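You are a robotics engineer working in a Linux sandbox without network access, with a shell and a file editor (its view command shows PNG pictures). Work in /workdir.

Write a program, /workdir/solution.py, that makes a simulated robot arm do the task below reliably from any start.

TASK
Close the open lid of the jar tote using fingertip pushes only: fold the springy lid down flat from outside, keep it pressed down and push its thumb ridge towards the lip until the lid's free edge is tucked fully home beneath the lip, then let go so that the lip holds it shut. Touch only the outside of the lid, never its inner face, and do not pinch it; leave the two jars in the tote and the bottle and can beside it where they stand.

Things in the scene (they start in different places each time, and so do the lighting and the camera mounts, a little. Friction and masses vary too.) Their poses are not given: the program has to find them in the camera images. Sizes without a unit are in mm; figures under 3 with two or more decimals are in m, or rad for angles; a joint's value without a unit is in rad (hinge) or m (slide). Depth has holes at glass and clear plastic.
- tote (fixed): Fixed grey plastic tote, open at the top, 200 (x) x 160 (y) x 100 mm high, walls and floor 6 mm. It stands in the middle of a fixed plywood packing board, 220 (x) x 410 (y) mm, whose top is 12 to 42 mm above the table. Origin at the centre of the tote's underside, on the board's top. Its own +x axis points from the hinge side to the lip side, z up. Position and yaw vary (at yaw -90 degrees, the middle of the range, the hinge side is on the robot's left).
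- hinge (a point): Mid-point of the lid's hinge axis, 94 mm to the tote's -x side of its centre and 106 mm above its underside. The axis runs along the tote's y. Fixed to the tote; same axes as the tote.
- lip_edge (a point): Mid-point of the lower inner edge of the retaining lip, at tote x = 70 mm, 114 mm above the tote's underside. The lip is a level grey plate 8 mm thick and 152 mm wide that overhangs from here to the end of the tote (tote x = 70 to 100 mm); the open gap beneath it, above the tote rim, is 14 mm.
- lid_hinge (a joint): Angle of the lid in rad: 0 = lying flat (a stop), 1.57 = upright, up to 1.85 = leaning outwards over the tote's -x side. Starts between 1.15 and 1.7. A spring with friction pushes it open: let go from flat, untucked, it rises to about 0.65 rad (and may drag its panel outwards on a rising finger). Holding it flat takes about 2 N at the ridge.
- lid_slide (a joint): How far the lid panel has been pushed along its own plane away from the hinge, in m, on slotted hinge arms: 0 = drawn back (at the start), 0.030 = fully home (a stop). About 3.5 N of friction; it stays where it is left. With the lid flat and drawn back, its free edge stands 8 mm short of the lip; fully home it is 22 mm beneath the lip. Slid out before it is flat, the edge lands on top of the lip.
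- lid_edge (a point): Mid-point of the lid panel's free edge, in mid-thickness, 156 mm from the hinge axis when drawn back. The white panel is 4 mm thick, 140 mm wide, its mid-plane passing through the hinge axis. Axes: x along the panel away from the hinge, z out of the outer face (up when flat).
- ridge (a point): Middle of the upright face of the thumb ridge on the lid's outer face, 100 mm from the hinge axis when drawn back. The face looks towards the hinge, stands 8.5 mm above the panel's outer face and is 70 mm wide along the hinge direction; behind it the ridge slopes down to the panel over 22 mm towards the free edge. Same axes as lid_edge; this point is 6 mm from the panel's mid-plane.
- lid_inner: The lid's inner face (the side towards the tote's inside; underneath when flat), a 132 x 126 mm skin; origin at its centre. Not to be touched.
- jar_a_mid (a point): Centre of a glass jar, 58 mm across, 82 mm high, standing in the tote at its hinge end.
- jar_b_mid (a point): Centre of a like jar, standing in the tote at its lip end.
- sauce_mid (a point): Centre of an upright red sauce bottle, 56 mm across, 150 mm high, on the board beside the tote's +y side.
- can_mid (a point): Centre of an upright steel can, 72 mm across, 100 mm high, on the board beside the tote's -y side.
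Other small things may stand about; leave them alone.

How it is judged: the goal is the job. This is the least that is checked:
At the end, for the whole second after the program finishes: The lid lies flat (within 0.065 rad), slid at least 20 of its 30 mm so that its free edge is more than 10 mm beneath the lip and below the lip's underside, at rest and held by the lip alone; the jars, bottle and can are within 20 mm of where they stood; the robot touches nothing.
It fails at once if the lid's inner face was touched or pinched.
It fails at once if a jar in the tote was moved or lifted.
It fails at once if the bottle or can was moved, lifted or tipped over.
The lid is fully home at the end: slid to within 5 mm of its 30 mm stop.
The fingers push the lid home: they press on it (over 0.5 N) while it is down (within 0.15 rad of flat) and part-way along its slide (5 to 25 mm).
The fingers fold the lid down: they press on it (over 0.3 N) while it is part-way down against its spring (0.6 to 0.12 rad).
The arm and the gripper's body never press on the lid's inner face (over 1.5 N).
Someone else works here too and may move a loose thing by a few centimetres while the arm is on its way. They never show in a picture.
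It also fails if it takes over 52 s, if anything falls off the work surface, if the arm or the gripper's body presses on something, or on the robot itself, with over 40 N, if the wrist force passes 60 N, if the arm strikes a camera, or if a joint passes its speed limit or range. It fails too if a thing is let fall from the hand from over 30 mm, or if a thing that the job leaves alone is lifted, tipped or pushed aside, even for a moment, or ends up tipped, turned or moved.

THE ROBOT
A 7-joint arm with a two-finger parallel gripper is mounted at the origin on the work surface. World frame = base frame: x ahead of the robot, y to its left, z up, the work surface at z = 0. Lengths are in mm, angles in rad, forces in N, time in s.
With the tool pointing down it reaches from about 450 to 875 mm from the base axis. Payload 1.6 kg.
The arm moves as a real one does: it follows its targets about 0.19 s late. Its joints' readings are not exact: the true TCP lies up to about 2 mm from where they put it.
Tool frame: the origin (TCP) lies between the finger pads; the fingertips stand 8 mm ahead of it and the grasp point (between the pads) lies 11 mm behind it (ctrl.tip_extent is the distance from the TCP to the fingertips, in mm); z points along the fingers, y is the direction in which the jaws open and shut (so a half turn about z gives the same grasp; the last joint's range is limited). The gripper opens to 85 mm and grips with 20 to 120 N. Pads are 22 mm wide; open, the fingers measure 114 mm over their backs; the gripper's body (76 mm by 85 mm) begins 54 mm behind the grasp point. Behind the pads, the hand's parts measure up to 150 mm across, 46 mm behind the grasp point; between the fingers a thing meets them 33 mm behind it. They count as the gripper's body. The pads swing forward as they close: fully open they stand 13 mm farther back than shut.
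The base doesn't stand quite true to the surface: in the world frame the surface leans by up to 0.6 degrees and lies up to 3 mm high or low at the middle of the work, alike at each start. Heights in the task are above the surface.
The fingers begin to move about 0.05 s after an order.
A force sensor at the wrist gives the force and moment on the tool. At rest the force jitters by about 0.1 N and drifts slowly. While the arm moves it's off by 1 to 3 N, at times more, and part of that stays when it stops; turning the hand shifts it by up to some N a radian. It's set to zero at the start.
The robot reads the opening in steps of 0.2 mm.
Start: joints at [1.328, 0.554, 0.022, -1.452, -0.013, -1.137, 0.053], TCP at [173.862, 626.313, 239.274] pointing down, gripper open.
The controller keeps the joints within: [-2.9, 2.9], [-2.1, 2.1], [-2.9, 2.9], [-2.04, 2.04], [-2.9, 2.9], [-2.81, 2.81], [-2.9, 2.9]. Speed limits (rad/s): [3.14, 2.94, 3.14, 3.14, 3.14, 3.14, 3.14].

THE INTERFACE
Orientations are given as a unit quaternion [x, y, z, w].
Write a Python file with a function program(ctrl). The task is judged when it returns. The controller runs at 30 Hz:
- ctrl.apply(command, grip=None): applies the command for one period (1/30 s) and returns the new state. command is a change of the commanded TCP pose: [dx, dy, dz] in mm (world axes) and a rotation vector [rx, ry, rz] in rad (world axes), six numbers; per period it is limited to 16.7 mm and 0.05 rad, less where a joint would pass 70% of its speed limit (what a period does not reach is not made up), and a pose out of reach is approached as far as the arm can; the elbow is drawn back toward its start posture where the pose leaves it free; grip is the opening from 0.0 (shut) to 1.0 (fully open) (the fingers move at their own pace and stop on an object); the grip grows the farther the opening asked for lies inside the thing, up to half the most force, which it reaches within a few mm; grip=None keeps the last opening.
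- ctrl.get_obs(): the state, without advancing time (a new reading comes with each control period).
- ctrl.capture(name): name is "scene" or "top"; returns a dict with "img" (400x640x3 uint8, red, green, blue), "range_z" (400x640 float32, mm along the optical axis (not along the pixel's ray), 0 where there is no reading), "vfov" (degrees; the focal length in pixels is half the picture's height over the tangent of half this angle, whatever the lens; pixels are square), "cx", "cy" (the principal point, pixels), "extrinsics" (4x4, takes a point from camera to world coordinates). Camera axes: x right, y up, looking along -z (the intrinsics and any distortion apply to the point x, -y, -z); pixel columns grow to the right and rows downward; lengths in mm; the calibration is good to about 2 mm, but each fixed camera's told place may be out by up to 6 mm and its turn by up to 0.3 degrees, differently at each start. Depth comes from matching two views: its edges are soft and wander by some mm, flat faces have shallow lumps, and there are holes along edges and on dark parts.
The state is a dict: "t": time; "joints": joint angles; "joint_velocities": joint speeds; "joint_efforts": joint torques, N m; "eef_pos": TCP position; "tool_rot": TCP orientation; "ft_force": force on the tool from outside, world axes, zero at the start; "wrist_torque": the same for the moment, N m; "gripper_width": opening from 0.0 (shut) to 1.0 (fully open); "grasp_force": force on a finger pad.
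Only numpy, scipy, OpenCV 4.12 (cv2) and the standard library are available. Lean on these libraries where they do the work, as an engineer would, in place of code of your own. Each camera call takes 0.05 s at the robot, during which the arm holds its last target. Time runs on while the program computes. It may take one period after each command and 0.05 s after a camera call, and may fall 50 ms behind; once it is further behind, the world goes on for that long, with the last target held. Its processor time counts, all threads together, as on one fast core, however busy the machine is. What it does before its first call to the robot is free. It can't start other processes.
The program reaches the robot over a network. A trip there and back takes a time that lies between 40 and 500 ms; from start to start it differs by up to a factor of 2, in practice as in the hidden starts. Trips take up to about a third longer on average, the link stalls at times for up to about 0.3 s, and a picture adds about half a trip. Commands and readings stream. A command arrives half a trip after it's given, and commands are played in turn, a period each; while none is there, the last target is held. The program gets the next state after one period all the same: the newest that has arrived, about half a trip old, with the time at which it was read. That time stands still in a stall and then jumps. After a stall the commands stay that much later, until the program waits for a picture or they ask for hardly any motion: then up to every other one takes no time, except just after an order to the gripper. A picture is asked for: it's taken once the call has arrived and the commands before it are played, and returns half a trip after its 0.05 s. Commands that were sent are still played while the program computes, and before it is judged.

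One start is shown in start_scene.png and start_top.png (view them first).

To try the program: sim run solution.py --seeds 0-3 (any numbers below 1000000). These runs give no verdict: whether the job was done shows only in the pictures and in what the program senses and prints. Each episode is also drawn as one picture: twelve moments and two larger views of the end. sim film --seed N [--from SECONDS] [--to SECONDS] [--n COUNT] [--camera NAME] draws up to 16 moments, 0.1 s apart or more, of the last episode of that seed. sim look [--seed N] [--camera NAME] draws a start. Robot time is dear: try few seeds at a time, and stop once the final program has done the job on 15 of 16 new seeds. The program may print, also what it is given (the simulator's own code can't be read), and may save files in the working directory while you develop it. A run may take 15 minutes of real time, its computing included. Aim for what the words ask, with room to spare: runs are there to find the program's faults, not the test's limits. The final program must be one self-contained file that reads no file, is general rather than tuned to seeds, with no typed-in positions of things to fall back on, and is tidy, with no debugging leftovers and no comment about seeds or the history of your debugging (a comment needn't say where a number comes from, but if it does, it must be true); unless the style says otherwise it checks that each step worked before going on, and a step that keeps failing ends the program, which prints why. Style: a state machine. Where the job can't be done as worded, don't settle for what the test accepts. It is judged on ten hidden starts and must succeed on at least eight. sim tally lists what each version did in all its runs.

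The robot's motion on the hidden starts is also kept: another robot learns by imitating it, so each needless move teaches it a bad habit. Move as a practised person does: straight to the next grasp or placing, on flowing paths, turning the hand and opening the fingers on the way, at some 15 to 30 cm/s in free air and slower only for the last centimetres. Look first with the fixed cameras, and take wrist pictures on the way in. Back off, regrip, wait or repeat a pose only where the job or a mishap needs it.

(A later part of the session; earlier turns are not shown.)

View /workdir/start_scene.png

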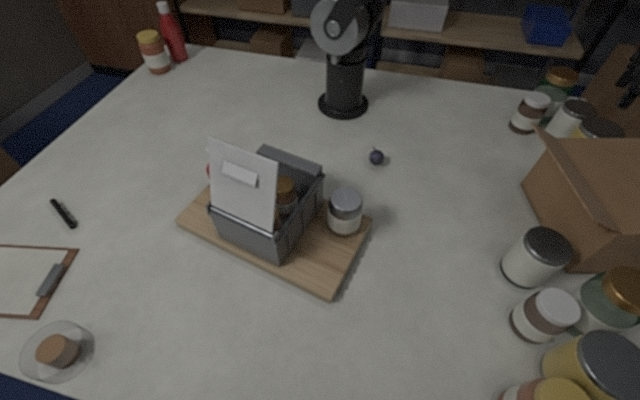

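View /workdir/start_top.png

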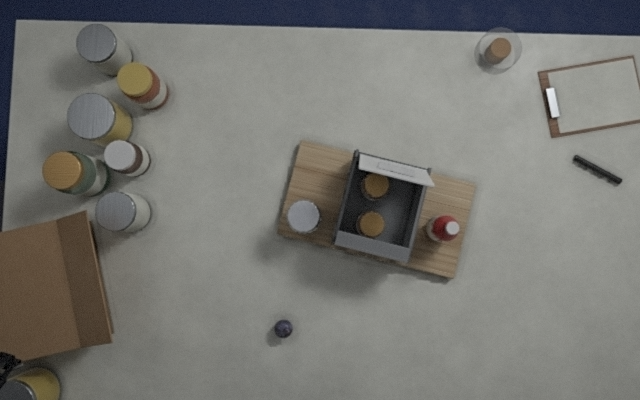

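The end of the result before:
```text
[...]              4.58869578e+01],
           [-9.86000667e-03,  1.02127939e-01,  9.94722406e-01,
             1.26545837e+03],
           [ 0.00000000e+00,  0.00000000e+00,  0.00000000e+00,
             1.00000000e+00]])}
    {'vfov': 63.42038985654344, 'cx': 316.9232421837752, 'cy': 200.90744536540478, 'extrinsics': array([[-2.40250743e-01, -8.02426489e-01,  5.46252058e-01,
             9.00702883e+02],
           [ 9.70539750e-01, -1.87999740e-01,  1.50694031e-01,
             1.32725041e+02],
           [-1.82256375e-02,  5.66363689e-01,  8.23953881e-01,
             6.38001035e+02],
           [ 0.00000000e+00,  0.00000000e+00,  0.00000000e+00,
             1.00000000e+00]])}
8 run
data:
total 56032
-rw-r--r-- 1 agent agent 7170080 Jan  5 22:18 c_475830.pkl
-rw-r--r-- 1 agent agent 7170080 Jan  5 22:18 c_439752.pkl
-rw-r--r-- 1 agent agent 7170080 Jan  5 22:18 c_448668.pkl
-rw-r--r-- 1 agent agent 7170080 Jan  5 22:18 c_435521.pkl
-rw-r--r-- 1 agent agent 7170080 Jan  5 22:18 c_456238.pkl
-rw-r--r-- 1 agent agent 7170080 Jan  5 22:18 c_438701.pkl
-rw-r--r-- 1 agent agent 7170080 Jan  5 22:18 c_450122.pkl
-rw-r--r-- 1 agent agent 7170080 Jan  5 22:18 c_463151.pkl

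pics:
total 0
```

```bash
cd /workdir; i=0; for n in 456238 438701 450122 463151 439752 448668 475830 435521; do mv data/c_$n.pkl data/s$i.pkl; i=$((i+1)); done
cat > v.py <<'E'
import pickle,numpy as np,cv2
rows=[]
for s in range(8):
    d=pickle.load(open(f'data/s{s}.pkl','rb'))
    rows.append(np.hstack([d[n][0]['img'][:,80:560,::-1] for n in('top','scene')]))
cv2.imwrite('a.png',np.vstack([np.hstack(rows[i:i+2]) for i in range(0,8,2)]))
def cloud(c):
    z=c['range_z'];f=200/np.tan(np.radians(c['vfov'])/2)
    v,u=np.mgrid[:400,:640]
    p=np.stack([(u-c['cx'])/f*z,-(v-c['cy'])/f*z,-z],-1)
    E=c['extrinsics'];return p@E[:3,:3].T+E[:3,3]
rows=[]
for s in range(3):
    d=pickle.load(open(f'data/s{s}.pkl','rb'));r=[]
    for n in('top','scene'):
        P=cloud(d[n][0]);im=cv2.applyColorMap(np.clip((P[...,2]+20)/320*255,0,255).astype('u1'),cv2.COLORMAP_TURBO);im[d[n][0]['range_z']==0]=0;r.append(im)
    rows.append(np.hstack(r))
    if s==0:
        r=[]
        for n in('top','scene'):
            P=cloud(d[n][0]);im=cv2.applyColorMap(np.clip((P[...,2]+20)/40*255,0,255).astype('u1'),cv2.COLORMAP_TURBO);im[d[n][0]['range_z']==0]=0;r.append(im)
        rows.append(np.hstack(r))
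cv2.imwrite('b.png',np.vstack(rows))
E
python3 v.py
```

View /workdir/a.png

View /workdir/b.png

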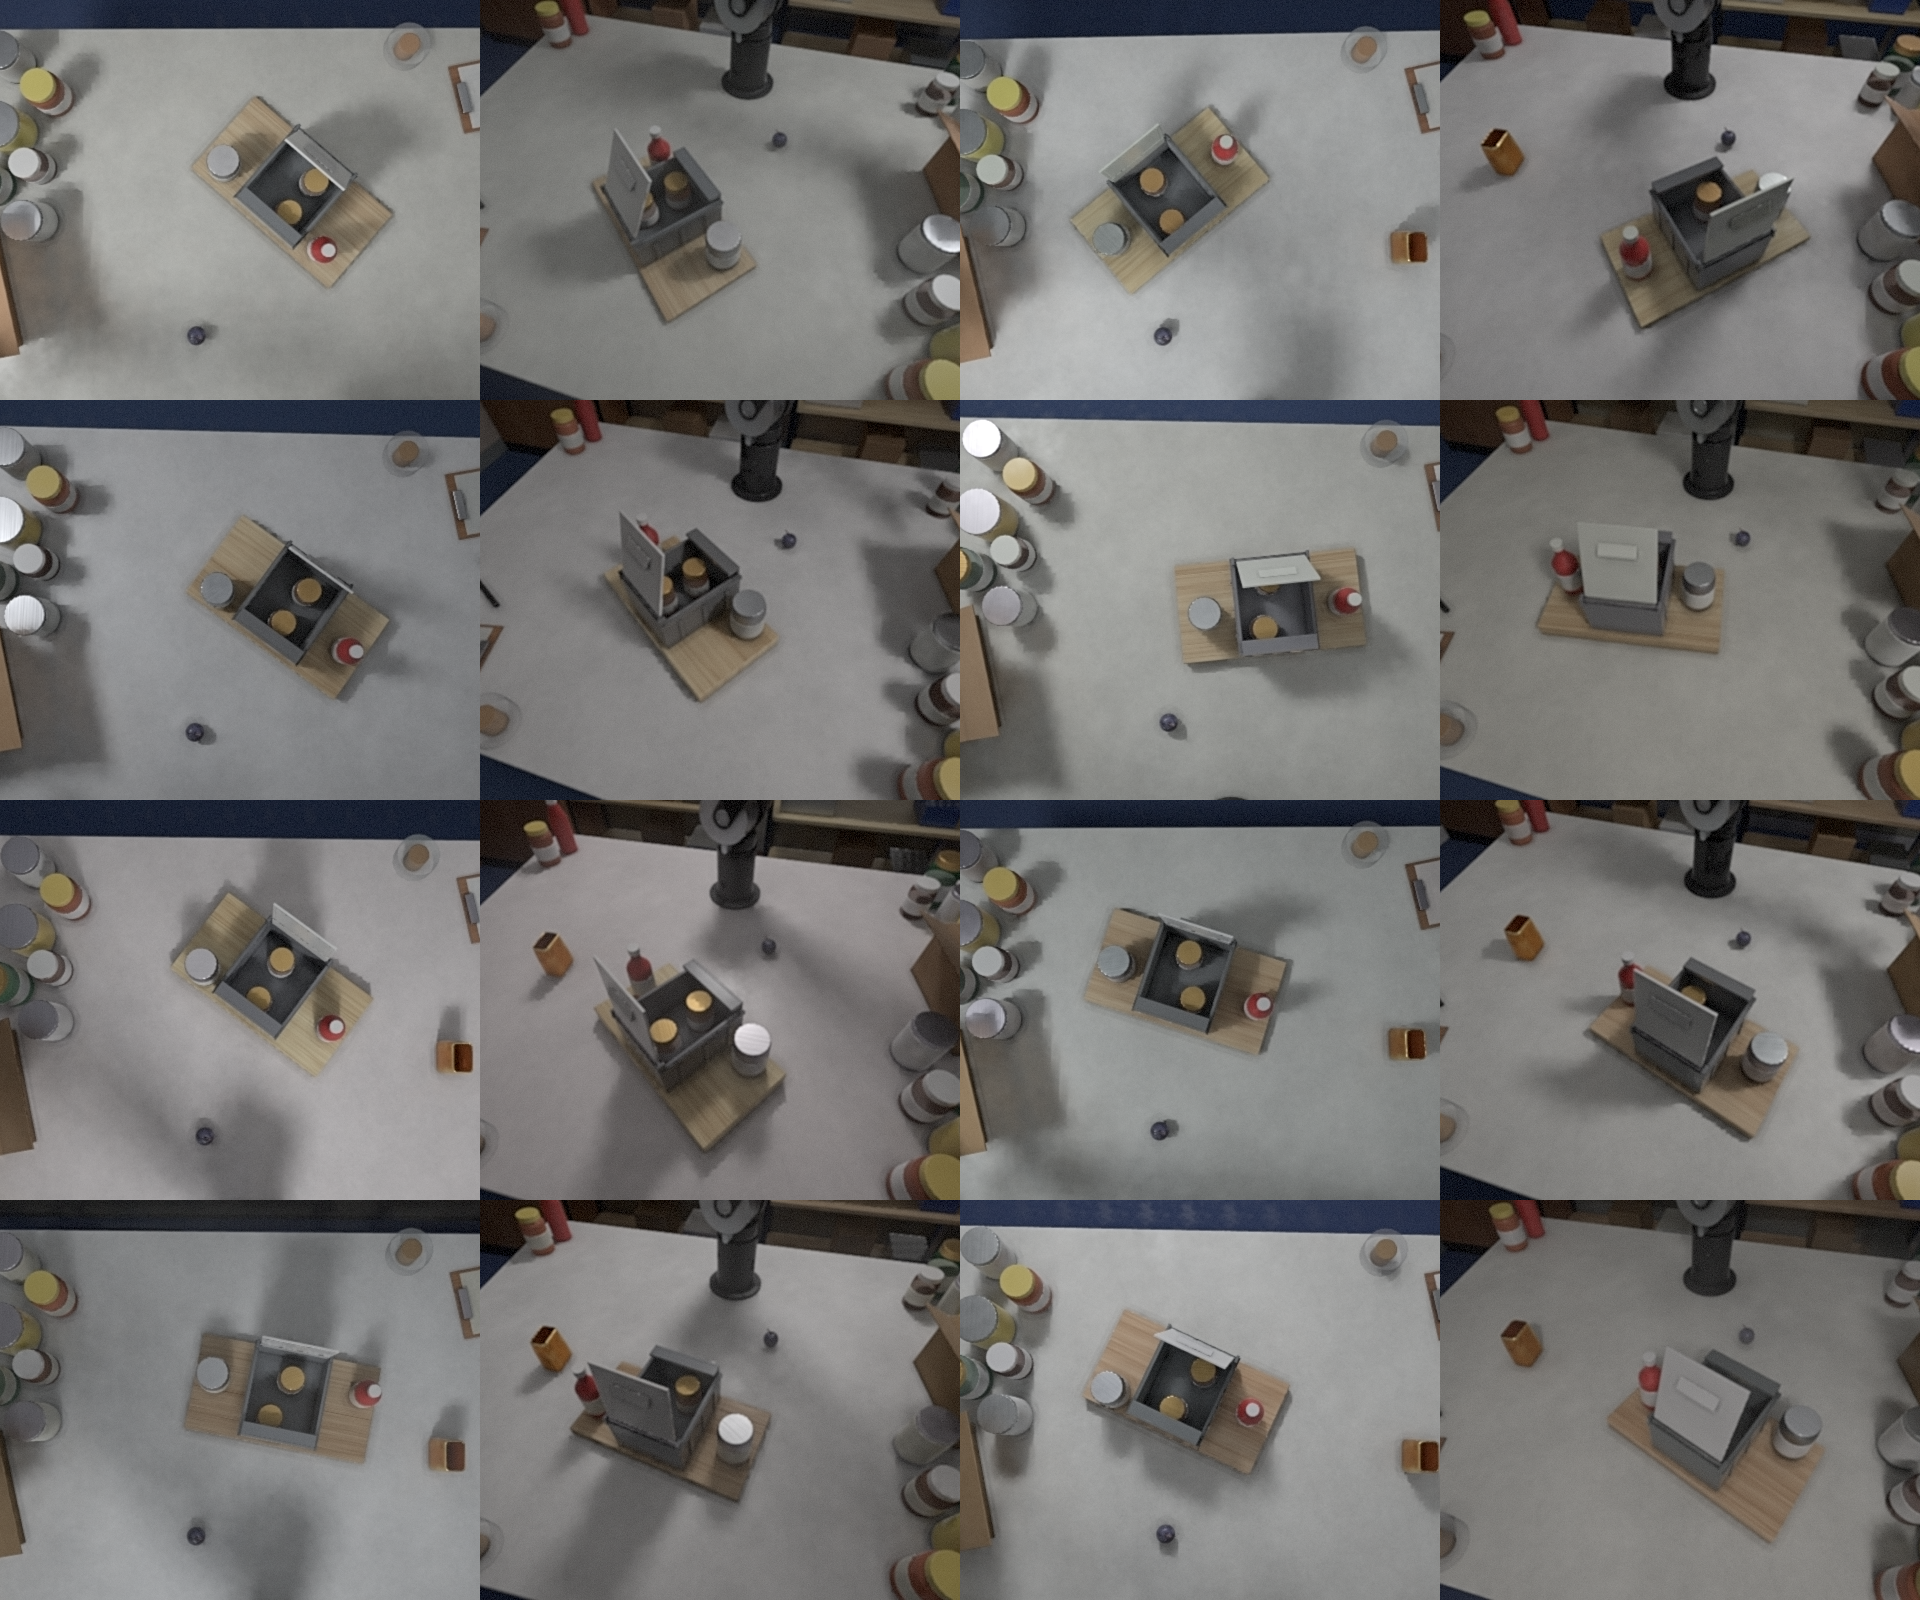

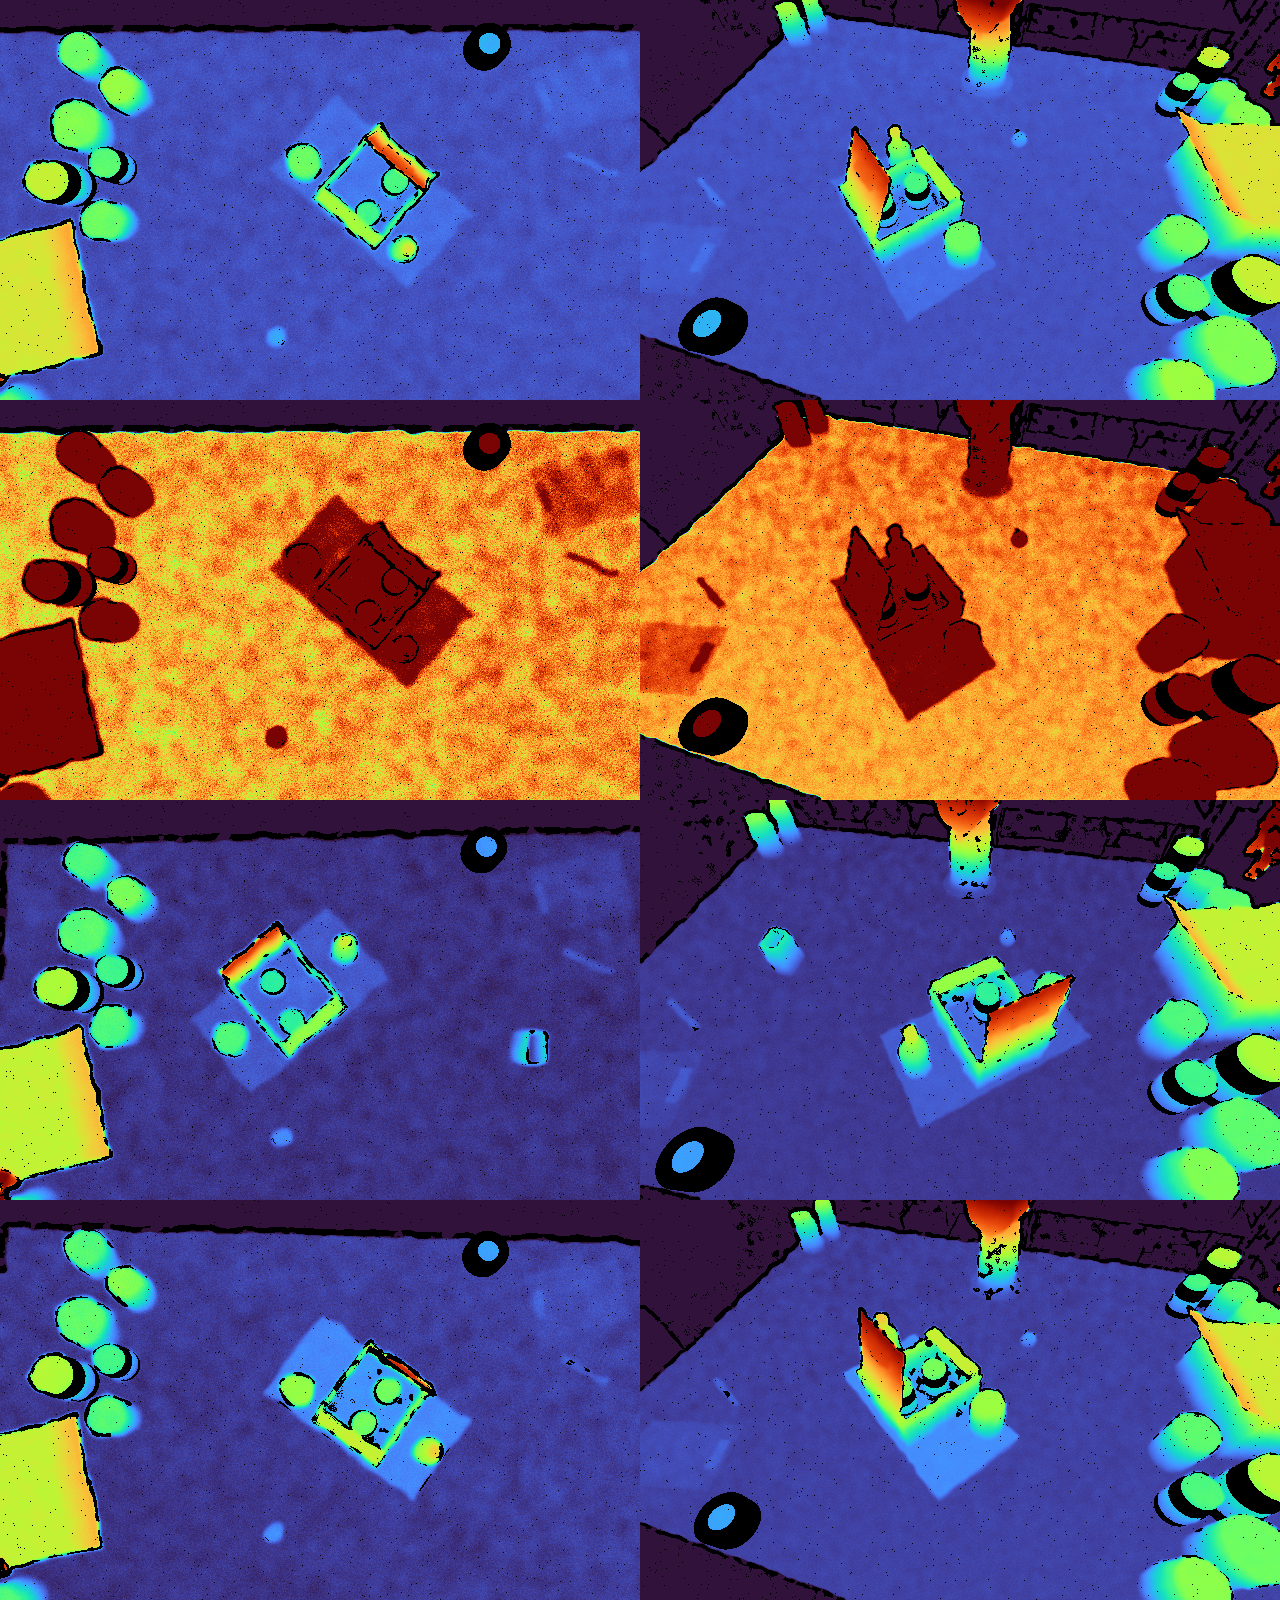

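```bash
cd /workdir; cat > perc.py <<'E'
from dataclasses import dataclass

import cv2
import numpy as np
from scipy.optimize import least_squares
from scipy.spatial.transform import Rotation

# Tote geometry in its own frame (mm, rad). Boxes are (centre, half sizes).
HINGE = np.array([-94.0, 0.0, 106.0])
BOARD_HALF = (110.0, 205.0)
TOTE_BOX = ((0, 0, 50), (100, 80, 50))
TOTE_CAVITY = ((0, 0, 106), (94, 74, 100))
LIP_BOX = ((85, 0, 118), (15, 76, 4))
LID_LENGTH, LID_HALF_WIDTH, LID_HALF_THICKNESS = 156.0, 70.0, 2.0
RIDGE_RADIUS = 100.0
SLIDE_TRAVEL = 30.0


@dataclass
class Tote:
    origin: np.ndarray
    yaw: float
    lid_angle: float

    @property
    def axes(self):
        return Rotation.from_euler("z", self.yaw).as_matrix()

    def to_world(self, points):
        return points @ self.axes.T + self.origin

    def to_local(self, points):
        return (points - self.origin) @ self.axes


def lid_axes(angle):
    """Columns, in the tote frame: along the panel, along the hinge, out of the outer face."""
    return Rotation.from_euler("y", -angle).as_matrix()


def point_cloud(picture):
    """World points of a picture, with the depth scaled and levelled to put the table at z = 0."""
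    depth = picture["range_z"]
    focal = depth.shape[0] / 2 / np.tan(np.radians(picture["vfov"]) / 2)
    rows, cols = np.nonzero(depth[::2, ::2])
    rows, cols = 2 * rows, 2 * cols
    rays = np.column_stack([(cols - picture["cx"]) / focal, (picture["cy"] - rows) / focal, -np.ones(len(rows))])
    pose = np.asarray(picture["extrinsics"])
    eye = pose[:3, 3]
    offsets = (rays * depth[rows, cols, None]) @ pose[:3, :3].T
    sample = eye + offsets[::7]
    design = np.column_stack([sample[:, :2], np.ones(len(sample))])
    plane = np.array([0, 0, np.median(sample[np.abs(sample[:, 2]) < 40, 2])])
    for band in (12, 7, 5):
        table = np.abs(sample[:, 2] - design @ plane) < band
        plane = np.linalg.lstsq(design[table], sample[table, 2], rcond=None)[0]
    table_z = (eye[:2] + offsets[:, :2]) @ plane[:2] + plane[2]
    scale = eye[2] / (eye[2] - np.mean(sample[table, 2]))
    points = eye + scale * offsets
    points[:, 2] = scale * (eye[2] + offsets[:, 2] - table_z)
    point_cloud.dbg=(np.degrees(plane[:2]).round(2), round(plane@[600,0,1],1))
    return points


def box_distance(points, centre, half):
    excess = np.abs(points - centre) - half
    return np.linalg.norm(np.maximum(excess, 0), axis=1) + np.minimum(excess.max(axis=1), 0)


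def lid_distance(local, angle):
    half = (LID_LENGTH / 2, LID_HALF_WIDTH, LID_HALF_THICKNESS)
    return box_distance((local - HINGE) @ lid_axes(angle), (half[0], 0, 0), half)


def model_distance(tote, points):
    """Signed distance of world points from the board, tote, lip and lid."""
    local = tote.to_local(points)
    walls = np.maximum(box_distance(local, *TOTE_BOX), -box_distance(local, *TOTE_CAVITY))
    board = box_distance(local, (0, 0, -50), (*BOARD_HALF, 50))
    return np.min([walls, board, box_distance(local, *LIP_BOX), lid_distance(local, tote.lid_angle)], axis=0)


def search_tote(points):
    """Rough pose: match plan views of the board, rim and raised lid at every yaw."""
    cell, corner, shape = 8.0, np.array([100.0, -700.0]), (125, 175)
    index = np.floor((points[:, :2] - corner) / cell).astype(int)
    inside = np.all((index >= 0) & (index < shape), axis=1)

    def layer(low, high):
        plan = np.zeros(shape, np.float32)
        plan[tuple(index[inside & (points[:, 2] > low) & (points[:, 2] < high)].T)] = 1
        return plan

    plan = cv2.merge([layer(8, 48) - layer(-10, 5), layer(105, 170), layer(200, 310)])
    reach = 32
    gx, gy = np.mgrid[-reach:reach + 1, -reach:reach + 1] * cell
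    best = (-np.inf,)
    for yaw in np.radians(np.arange(0, 360, 8)):
        x, y = gx * np.cos(yaw) + gy * np.sin(yaw), np.abs(gy * np.cos(yaw) - gx * np.sin(yaw))
        off_board = np.maximum(np.abs(x) - BOARD_HALF[0], y - BOARD_HALF[1])
        off_tote = np.maximum(np.abs(x) - 100, y - 80)
        board = 0.5 * ((off_board < 0) & (off_tote > 0)) - 0.5 * ((off_board > 0) & (off_board < 25))
        rim = (off_tote < 3) & ((off_tote > -9) | (x > 70))
        lid = (x > -120) & (x < -25) & (y < LID_HALF_WIDTH)
        scores = cv2.matchTemplate(plan, np.dstack([board, rim, lid]).astype(np.float32), cv2.TM_CCORR)
        _, score, _, (col, row) = cv2.minMaxLoc(scores)
        best = max(best, (score, yaw, row, col))
    _, yaw, row, col = best
    tote = Tote(np.append(corner + (np.array([row, col]) + reach + 0.5) * cell, 0.0), yaw, 0.0)
    x, y, z = tote.to_local(points).T
    on_board = (np.abs(x) < 95) & (np.abs(y) > 100) & (np.abs(y) < 190) & (z < 50)
    tote.origin[2] = np.median(z[on_board])
    x, y, z = (tote.to_local(points) - HINGE).T
    on_lid = (np.abs(y) < 60) & (z > 60) & (np.hypot(x, z) < LID_LENGTH + 10)
    tote.lid_angle = np.median(np.arctan2(z[on_lid], x[on_lid]))
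    return tote


def fit_tote(clouds, guess):
    """Fit the model to both clouds, which may be shifted against each other by calibration error."""
    def unpack(p):
        return Tote(p[:3], p[3], p[4]), (p[5:], -p[5:])

    def residuals(p, subsets):
        tote, shifts = unpack(p)
        points = np.vstack([subset + shift for subset, shift in zip(subsets, shifts)])
        return np.append(model_distance(tote, points), 0.5 * p[5:])

    clouds = [c[(np.linalg.norm(c[:, :2] - guess.origin[:2], axis=1) < 250) & (c[:, 2] > 7)] for c in clouds]
    p = np.array([*guess.origin, guess.yaw, guess.lid_angle, 0, 0, 0])
    for band in (15, 7):
        tote, shifts = unpack(p)
        subsets = [c[np.abs(model_distance(tote, c + shift)) < band] for c, shift in zip(clouds, shifts)]
        p = least_squares(residuals, p, args=(subsets,), loss="soft_l1", f_scale=2.0,
                          x_scale=[1, 1, 1, 0.01, 0.01, 1, 1, 1], ftol=1e-3, max_nfev=10).x
    fit_tote.dbg=p[5:].round(1),[len(s) for s in subsets]
    return unpack(p)[0]
E
cat > t.py <<'E'
import pickle,time,glob,sys
from perc import *
rows=[]
for s in range(8):
    d=pickle.load(open(f'data/s{s}.pkl','rb'))
    for k in (0,1):
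        t0=time.process_time()
        cl=[];db=[]
        for n in('top','scene'): cl.append(point_cloud(d[n][k]));db.append(point_cloud.dbg)
        t1=time.process_time();g=search_tote(np.vstack(cl));t2=time.process_time();t=fit_tote(cl,g);t3=time.process_time()
        if k==0: print(s,db,np.round([t1-t0,t2-t1,t3-t2],2),'\n   guess',g.origin.round(1),round(np.degrees(g.yaw),1),round(g.lid_angle,3))
        print('   fit  ',t.origin.round(1),round(np.degrees(t.yaw),1),round(t.lid_angle,3),fit_tote.dbg,np.linalg.norm(t.to_world(HINGE)[:2]).round())
    im=np.full((600,500,3),255,'u1');sh=fit_tote.dbg[0]
    P=lambda x,z:(int(250+2*x),int(570-2*z))
    for c,sg,col in zip(cl,(1,-1),((255,0,0),(0,0,255))):
        L=t.to_local(c+sg*sh)
        for p in L[(abs(L[:,1])<62)&(abs(L[:,0])<125)]: cv2.circle(im,P(p[0],p[2]),1,col,-1)
    cv2.rectangle(im,P(-100,0),P(100,100),(0,150,0));cv2.rectangle(im,P(70,114),P(100,122),(0,150,0));e=HINGE+156*lid_axes(t.lid_angle)[:,0];cv2.line(im,P(-94,106),P(e[0],e[2]),(0,150,0))
    rows.append(im)
cv2.imwrite('a.png',np.vstack([np.hstack(rows[:4]),np.hstack(rows[4:])]))
E
python3 t.py
cat > kin.py <<'E'
import numpy as np, pickle
def program(ctrl):
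    L=[]
    def go(c,n):
        for i in range(n): L.append(ctrl.apply(c,0.0))
    go([0,0,4,0,0,0],25); go([5,-3,0,0,0,-.01],40); go([2,2,0,0.008,-0.004,0],50); go([2,2,0,0,0,0],30);go([0]*6,20)
    pickle.dump((L,ctrl.capture('top'),ctrl.capture('scene')),open('data/kin.pkl','wb'))
E
sim run kin.py --seeds 0; ls pics
```

View /workdir/a.png

```text
0 [(array([ 0.1 , -0.16]), np.float64(8.3)), (array([-0.16, -0.01]), np.float64(8.7))] [0.03 0.26 1.07] 
   guess [568.  -64.   13.6] 136.0 1.175
   fit   [567.8 -66.3  13.6] 138.5 1.178 (array([-4.7, -3.9,  0. ]), [3211, 3013]) 651.0
   fit   [567.3 -65.   13.5] 137.5 1.184 (array([-3.7, -2.8, -0. ]), [3216, 3023]) 649.0
1 [(array([0.02, 0.06]), np.float64(-5.2)), (array([ 0.12, -0.06]), np.float64(-2.9))] [0.03 0.31 0.81] 
   guess [552. 128.  17.] 216.0 1.608
   fit   [553.5 129.3  16.9] 218.5 1.589 (array([ 4.6, -4. , -0.5]), [3443, 3946]) 655.0
   fit   [553.7 130.5  16.7] 218.7 1.57 (array([ 4.1, -5. , -0.3]), [3410, 3916]) 655.0
2 [(array([ 0.3, -0.2]), np.float64(-1.5)), (array([0.11, 0.05]), np.float64(1.1))] [0.02 0.31 0.84] 
   guess [536.  -56.   36.6] 144.0 1.32
   fit   [535.8 -53.3  36.7] 145.0 1.369 (array([-3.5,  0.8, -0.2]), [3307, 3239]) 622.0
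   fit   [535.9 -53.2  36.8] 145.0 1.369 (array([-3.7,  0.9, -0.3]), [3286, 3283]) 622.0
3 [(array([ 0.07, -0.44]), np.float64(-0.3)), (array([ 0.17, -0.34]), np.float64(1.9))] [0.02 0.31 0.71] 
   guess [512.  -80.   36.3] 184.0 1.227
   fit   [517.8 -74.7  36.4] 187.1 1.181 (array([-0.5,  1.7, -0.1]), [3461, 3579]) 614.0
   fit   [517.2 -75.4  36.7] 187.1 1.183 (array([ 0.1,  1.7, -0.5]), [3409, 3584]) 614.0
4 [(array([-0.  , -0.22]), np.float64(-6.5)), (array([-0.07, -0.18]), np.float64(6.6))] [0.02 0.31 0.71] 
   guess [592.    0.   41.5] 144.0 1.527
   fit   [590.1   3.   41.8] 144.1 1.539 (array([ 0.9, -0.6, -0. ]), [3582, 3754]) 668.0
   fit   [589.9   3.6  41.9] 143.9 1.544 (array([ 1.4, -0.4, -0.3]), [3620, 3771]) 668.0
5 [(array([ 0.07, -0.23]), np.float64(-1.3)), (array([-0.06, -0.36]), np.float64(9.1))] [0.02 0.31 0.7 ] 
   guess [576.   88.   27.9] 160.0 1.531
   fit   [583.   85.6  27.7] 161.7 1.455 (array([ 3.1, -1.8,  0. ]), [3423, 4028]) 675.0
   fit   [580.6  86.5  27.7] 161.8 1.483 (array([ 1.6, -1.5,  0.1]), [3452, 4058]) 672.0
6 [(array([ 0.13, -0.5 ]), np.float64(6.4)), (array([ 0.19, -0.23]), np.float64(4.4))] [0.02 0.29 0.67] 
   guess [560.  -48.   23.6] 168.0 1.498
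   fit   [557.2 -44.9  23.5] 169.4 1.517 (array([ 2.7,  0.8, -0.3]), [3535, 3427]) 653.0
   fit   [556.6 -44.6  23.5] 169.3 1.517 (array([ 3.1,  0.9, -0.3]), [3487, 3426]) 652.0
7 [(array([ 0.28, -0.27]), np.float64(2.6)), (array([-0.1 , -0.17]), np.float64(-1.3))] [0.01 0.31 0.76] 
   guess [560.  112.   35.8] 160.0 1.314
   fit   [562.7 112.4  36. ] 156.6 1.295 (array([-0.2,  0.1, -0.5]), [3428, 4874]) 653.0
   fit   [563.  111.9  35.9] 156.5 1.296 (array([-0.6,  0.8, -0.4]), [3379, 4862]) 654.0
seed 0: ran (7.07 s)
  peaks (forces smoothed over 0.04 s; joint_speed as a share of its limit): {'wrist_N': 1.13, 'joint_speed': 0.1}
seed 0 drawn, picture: /workdir/pics/film_9_0.png
1 run
film_9_0.png
```

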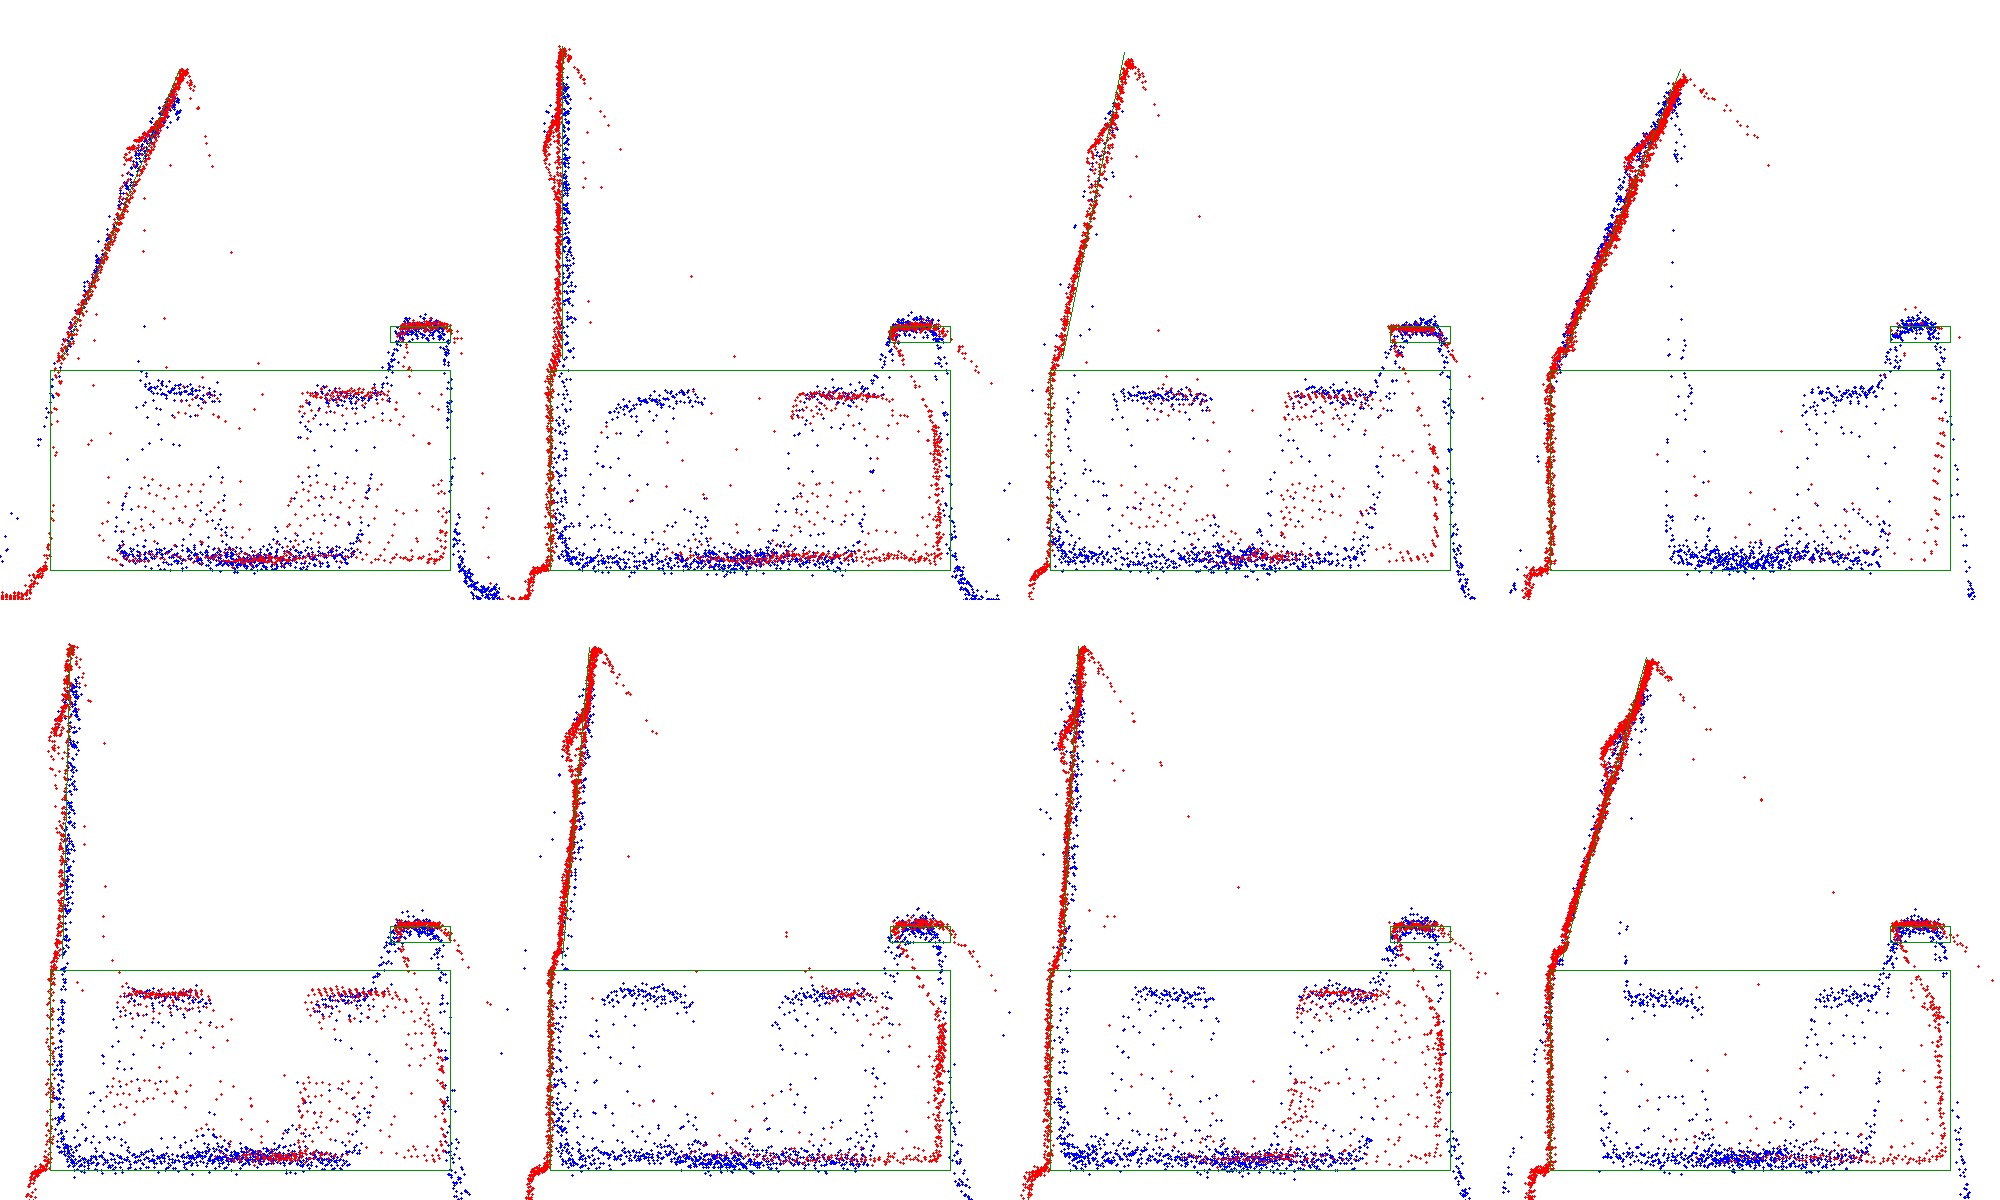

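```bash
cd /workdir; cat > k2.py <<'E'
import pickle,numpy as np
from scipy.spatial.transform import Rotation as R
L,_,_=pickle.load(open('data/kin.pkl','rb'))
import itertools
for sg in itertools.product((1,-1),repeat=2):
    A=[];b=[];rs=[]
    for o in L:
        q=o['joints'];Rz=lambda a:R.from_euler('z',a);Ry=lambda a:R.from_euler('y',a)
        r1=Rz(q[0])*Ry(q[1]);r2=r1*Rz(q[2])*Ry(sg[0]*q[3]);r3=r2*Rz(q[4])*Ry(sg[1]*q[5]);r4=r3*Rz(q[6])
        rs.append((r4.inv()*R.from_quat(o['tool_rot'])).as_matrix().ravel())
        A.append(np.array([[0,0,1],r1.apply([0,0,1]),r2.apply([0,0,1]),r3.apply([0,0,1])]).T);b.append(o['eef_pos'])
    A=np.vstack(A);b=np.hstack(b);x=np.linalg.lstsq(A,b,rcond=None)[0];print(sg,x,np.abs(A@x-b).max(),np.std(rs,0).max(),np.mean(rs,0).round(2))
for o in L[::6]: print(o['t'],o['eef_pos'].round(1),o['joints'].round(2),o['ft_force'].round(2),round(o['gripper_width'],2),round(o['grasp_force'],1))
E
python3 k2.py
```

View /workdir/pics/film_9_0.png

```text
(1, 1) [-998.87315041 1605.16402016  -37.82139471  124.9480271 ] 114.978733600959 0.4434087721046966 [-0.17 -0.06 -0.87 -0.06 -1.    0.06 -0.87  0.06  0.17]
(1, -1) [-901.11395788 1580.50947576   26.52787355 -174.97361682] 122.1732171342195 0.14910731409497976 [ 0.85 -0.06  0.48 -0.1  -0.99  0.04  0.48 -0.08 -0.85]
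(-1, 1) [-196.78888861  593.39503217  346.55091785  128.39347809] 80.01618434811132 0.2652122297413794 [ 0.6  -0.04  0.72 -0.04 -1.   -0.01  0.72 -0.01 -0.6 ]
(-1, -1) [186.26929988 577.51041459 388.52377645 271.33015099] 25.947882283082635 2.319953191863948e-15 [-1. -0. -0.  0. -1.  0. -0.  0.  1.]
0.0083 [173.7 625.8 238.4] [ 1.33  0.55  0.02 -1.45 -0.01 -1.14  0.05] [-0.09 -0.01  0.01] 1.0 0.0
0.2083 [173.6 625.1 241.4] [ 1.33  0.55  0.02 -1.45 -0.01 -1.15  0.05] [-0.7   0.27 -0.88] 0.8 0.0
0.4083 [173.2 626.5 264.2] [ 1.33  0.53  0.03 -1.42 -0.01 -1.19  0.05] [-0.81 -0.09  0.5 ] 0.45 0.0
0.6083 [173.6 626.3 284.9] [ 1.32  0.52  0.03 -1.39 -0.01 -1.23  0.05] [-0.53  0.06 -0.15] 0.08 0.0
0.8167 [173.8 626.4 309.3] [ 1.32  0.5   0.03 -1.36 -0.02 -1.28  0.06] [-1.03  0.21  0.36] 0.0 0.0
1.0083 [174.5 626.3 331.6] [ 1.32  0.49  0.04 -1.32 -0.02 -1.33  0.06] [-0.64  0.84  0.18] 0.0 0.0
1.2083 [195.5 614.2 339.3] [ 1.29  0.48  0.02 -1.32 -0.01 -1.34  0.06] [ 0.77  1.04 -0.26] 0.0 0.0
1.4083 [225.8 595.3 339.3] [ 1.25  0.47  0.   -1.34 -0.   -1.34  0.06] [ 0.2   0.89 -0.59] 0.0 0.0
1.6167 [256.7 576.8 339.3] [ 1.21  0.46 -0.02 -1.35  0.01 -1.33  0.05] [0.7  0.44 0.45] 0.0 0.0
1.8083 [285.2 559.7 339.3] [ 1.17  0.46 -0.04 -1.36  0.02 -1.33  0.05] [ 0.86  0.12 -0.7 ] 0.0 0.0
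2.0167 [316.3 540.9 339.5] [ 1.12  0.46 -0.05 -1.36  0.02 -1.33  0.05] [ 1.42 -0.41 -0.08] 0.0 0.0
2.2167 [346.2 522.7 339.7] [ 1.07  0.46 -0.07 -1.36  0.03 -1.33  0.05] [ 0.68 -1.35 -0.07] 0.0 0.0
2.4083 [372.4 510.4 339. ] [ 1.03  0.47 -0.08 -1.35  0.04 -1.32  0.05] [ 2.86 -1.3  -0.41] 0.0 0.0
2.6083 [386.5 518.6 339.2] [ 1.01  0.47 -0.07 -1.35  0.04 -1.27  0.04] [ 2.1  -1.12 -0.04] 0.0 0.0
2.8167 [398.5 531.5 339.3] [ 1.    0.47 -0.06 -1.34  0.05 -1.22  0.03] [ 2.17 -0.57  0.68] 0.0 0.0
3.0083 [410.3 543.1 339.6] [ 0.99  0.47 -0.05 -1.34  0.05 -1.17  0.02] [ 1.07 -1.69  0.77] 0.0 0.0
3.2083 [422.6 555.2 339.8] [ 0.97  0.47 -0.04 -1.35  0.06 -1.11  0.01] [ 1.84 -1.34  1.11] 0.0 0.0
3.4167 [434.9 567.4 339.4] [ 0.96  0.48 -0.03 -1.35  0.07 -1.05  0.  ] [ 1.25 -1.1   1.75] 0.0 0.0
3.6083 [446.3 578.9 339.3] [ 0.94  0.48 -0.02 -1.35  0.08 -0.99 -0.01] [ 1.88 -0.85  0.45] 0.0 0.0
3.8083 [458.3 590.9 339.2] [ 0.93  0.49 -0.01 -1.35  0.09 -0.93 -0.02] [ 2.36 -1.32  1.76] 0.0 0.0
4.0083 [470.1 602.4 339. ] [ 0.91  0.49 -0.   -1.36  0.11 -0.87 -0.04] [ 1.88 -0.62  2.24] 0.0 0.0
4.2083 [482.  615.2 339.3] [ 0.9   0.52  0.01 -1.32  0.11 -0.87 -0.04] [ 2.71 -1.05  2.85] 0.0 0.0
4.4083 [494.2 627.1 338.7] [ 0.89  0.55  0.02 -1.27  0.1  -0.89 -0.04] [ 1.31 -0.45  2.43] 0.0 0.0
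4.6083 [506.3 639.  339.1] [ 0.88  0.58  0.04 -1.22  0.08 -0.91 -0.03] [ 1.77 -0.78  2.63] 0.0 0.0
4.8083 [518.3 650.9 339.3] [ 0.87  0.61  0.05 -1.16  0.07 -0.93 -0.02] [ 1.77 -1.58  2.44] 0.0 0.0
5.0167 [530.4 663.  338.9] [ 0.86  0.64  0.06 -1.1   0.06 -0.96 -0.02] [ 2.53 -0.98  2.5 ] 0.0 0.0
5.2167 [533.5 665.9 338.3] [ 0.86  0.65  0.07 -1.09  0.05 -0.96 -0.01] [ 1.94 -1.52  3.07] 0.0 0.0
5.4083 [533.7 666.3 338.6] [ 0.86  0.65  0.08 -1.09  0.05 -0.96 -0.01] [ 1.84 -1.03  2.53] 0.0 0.0
```

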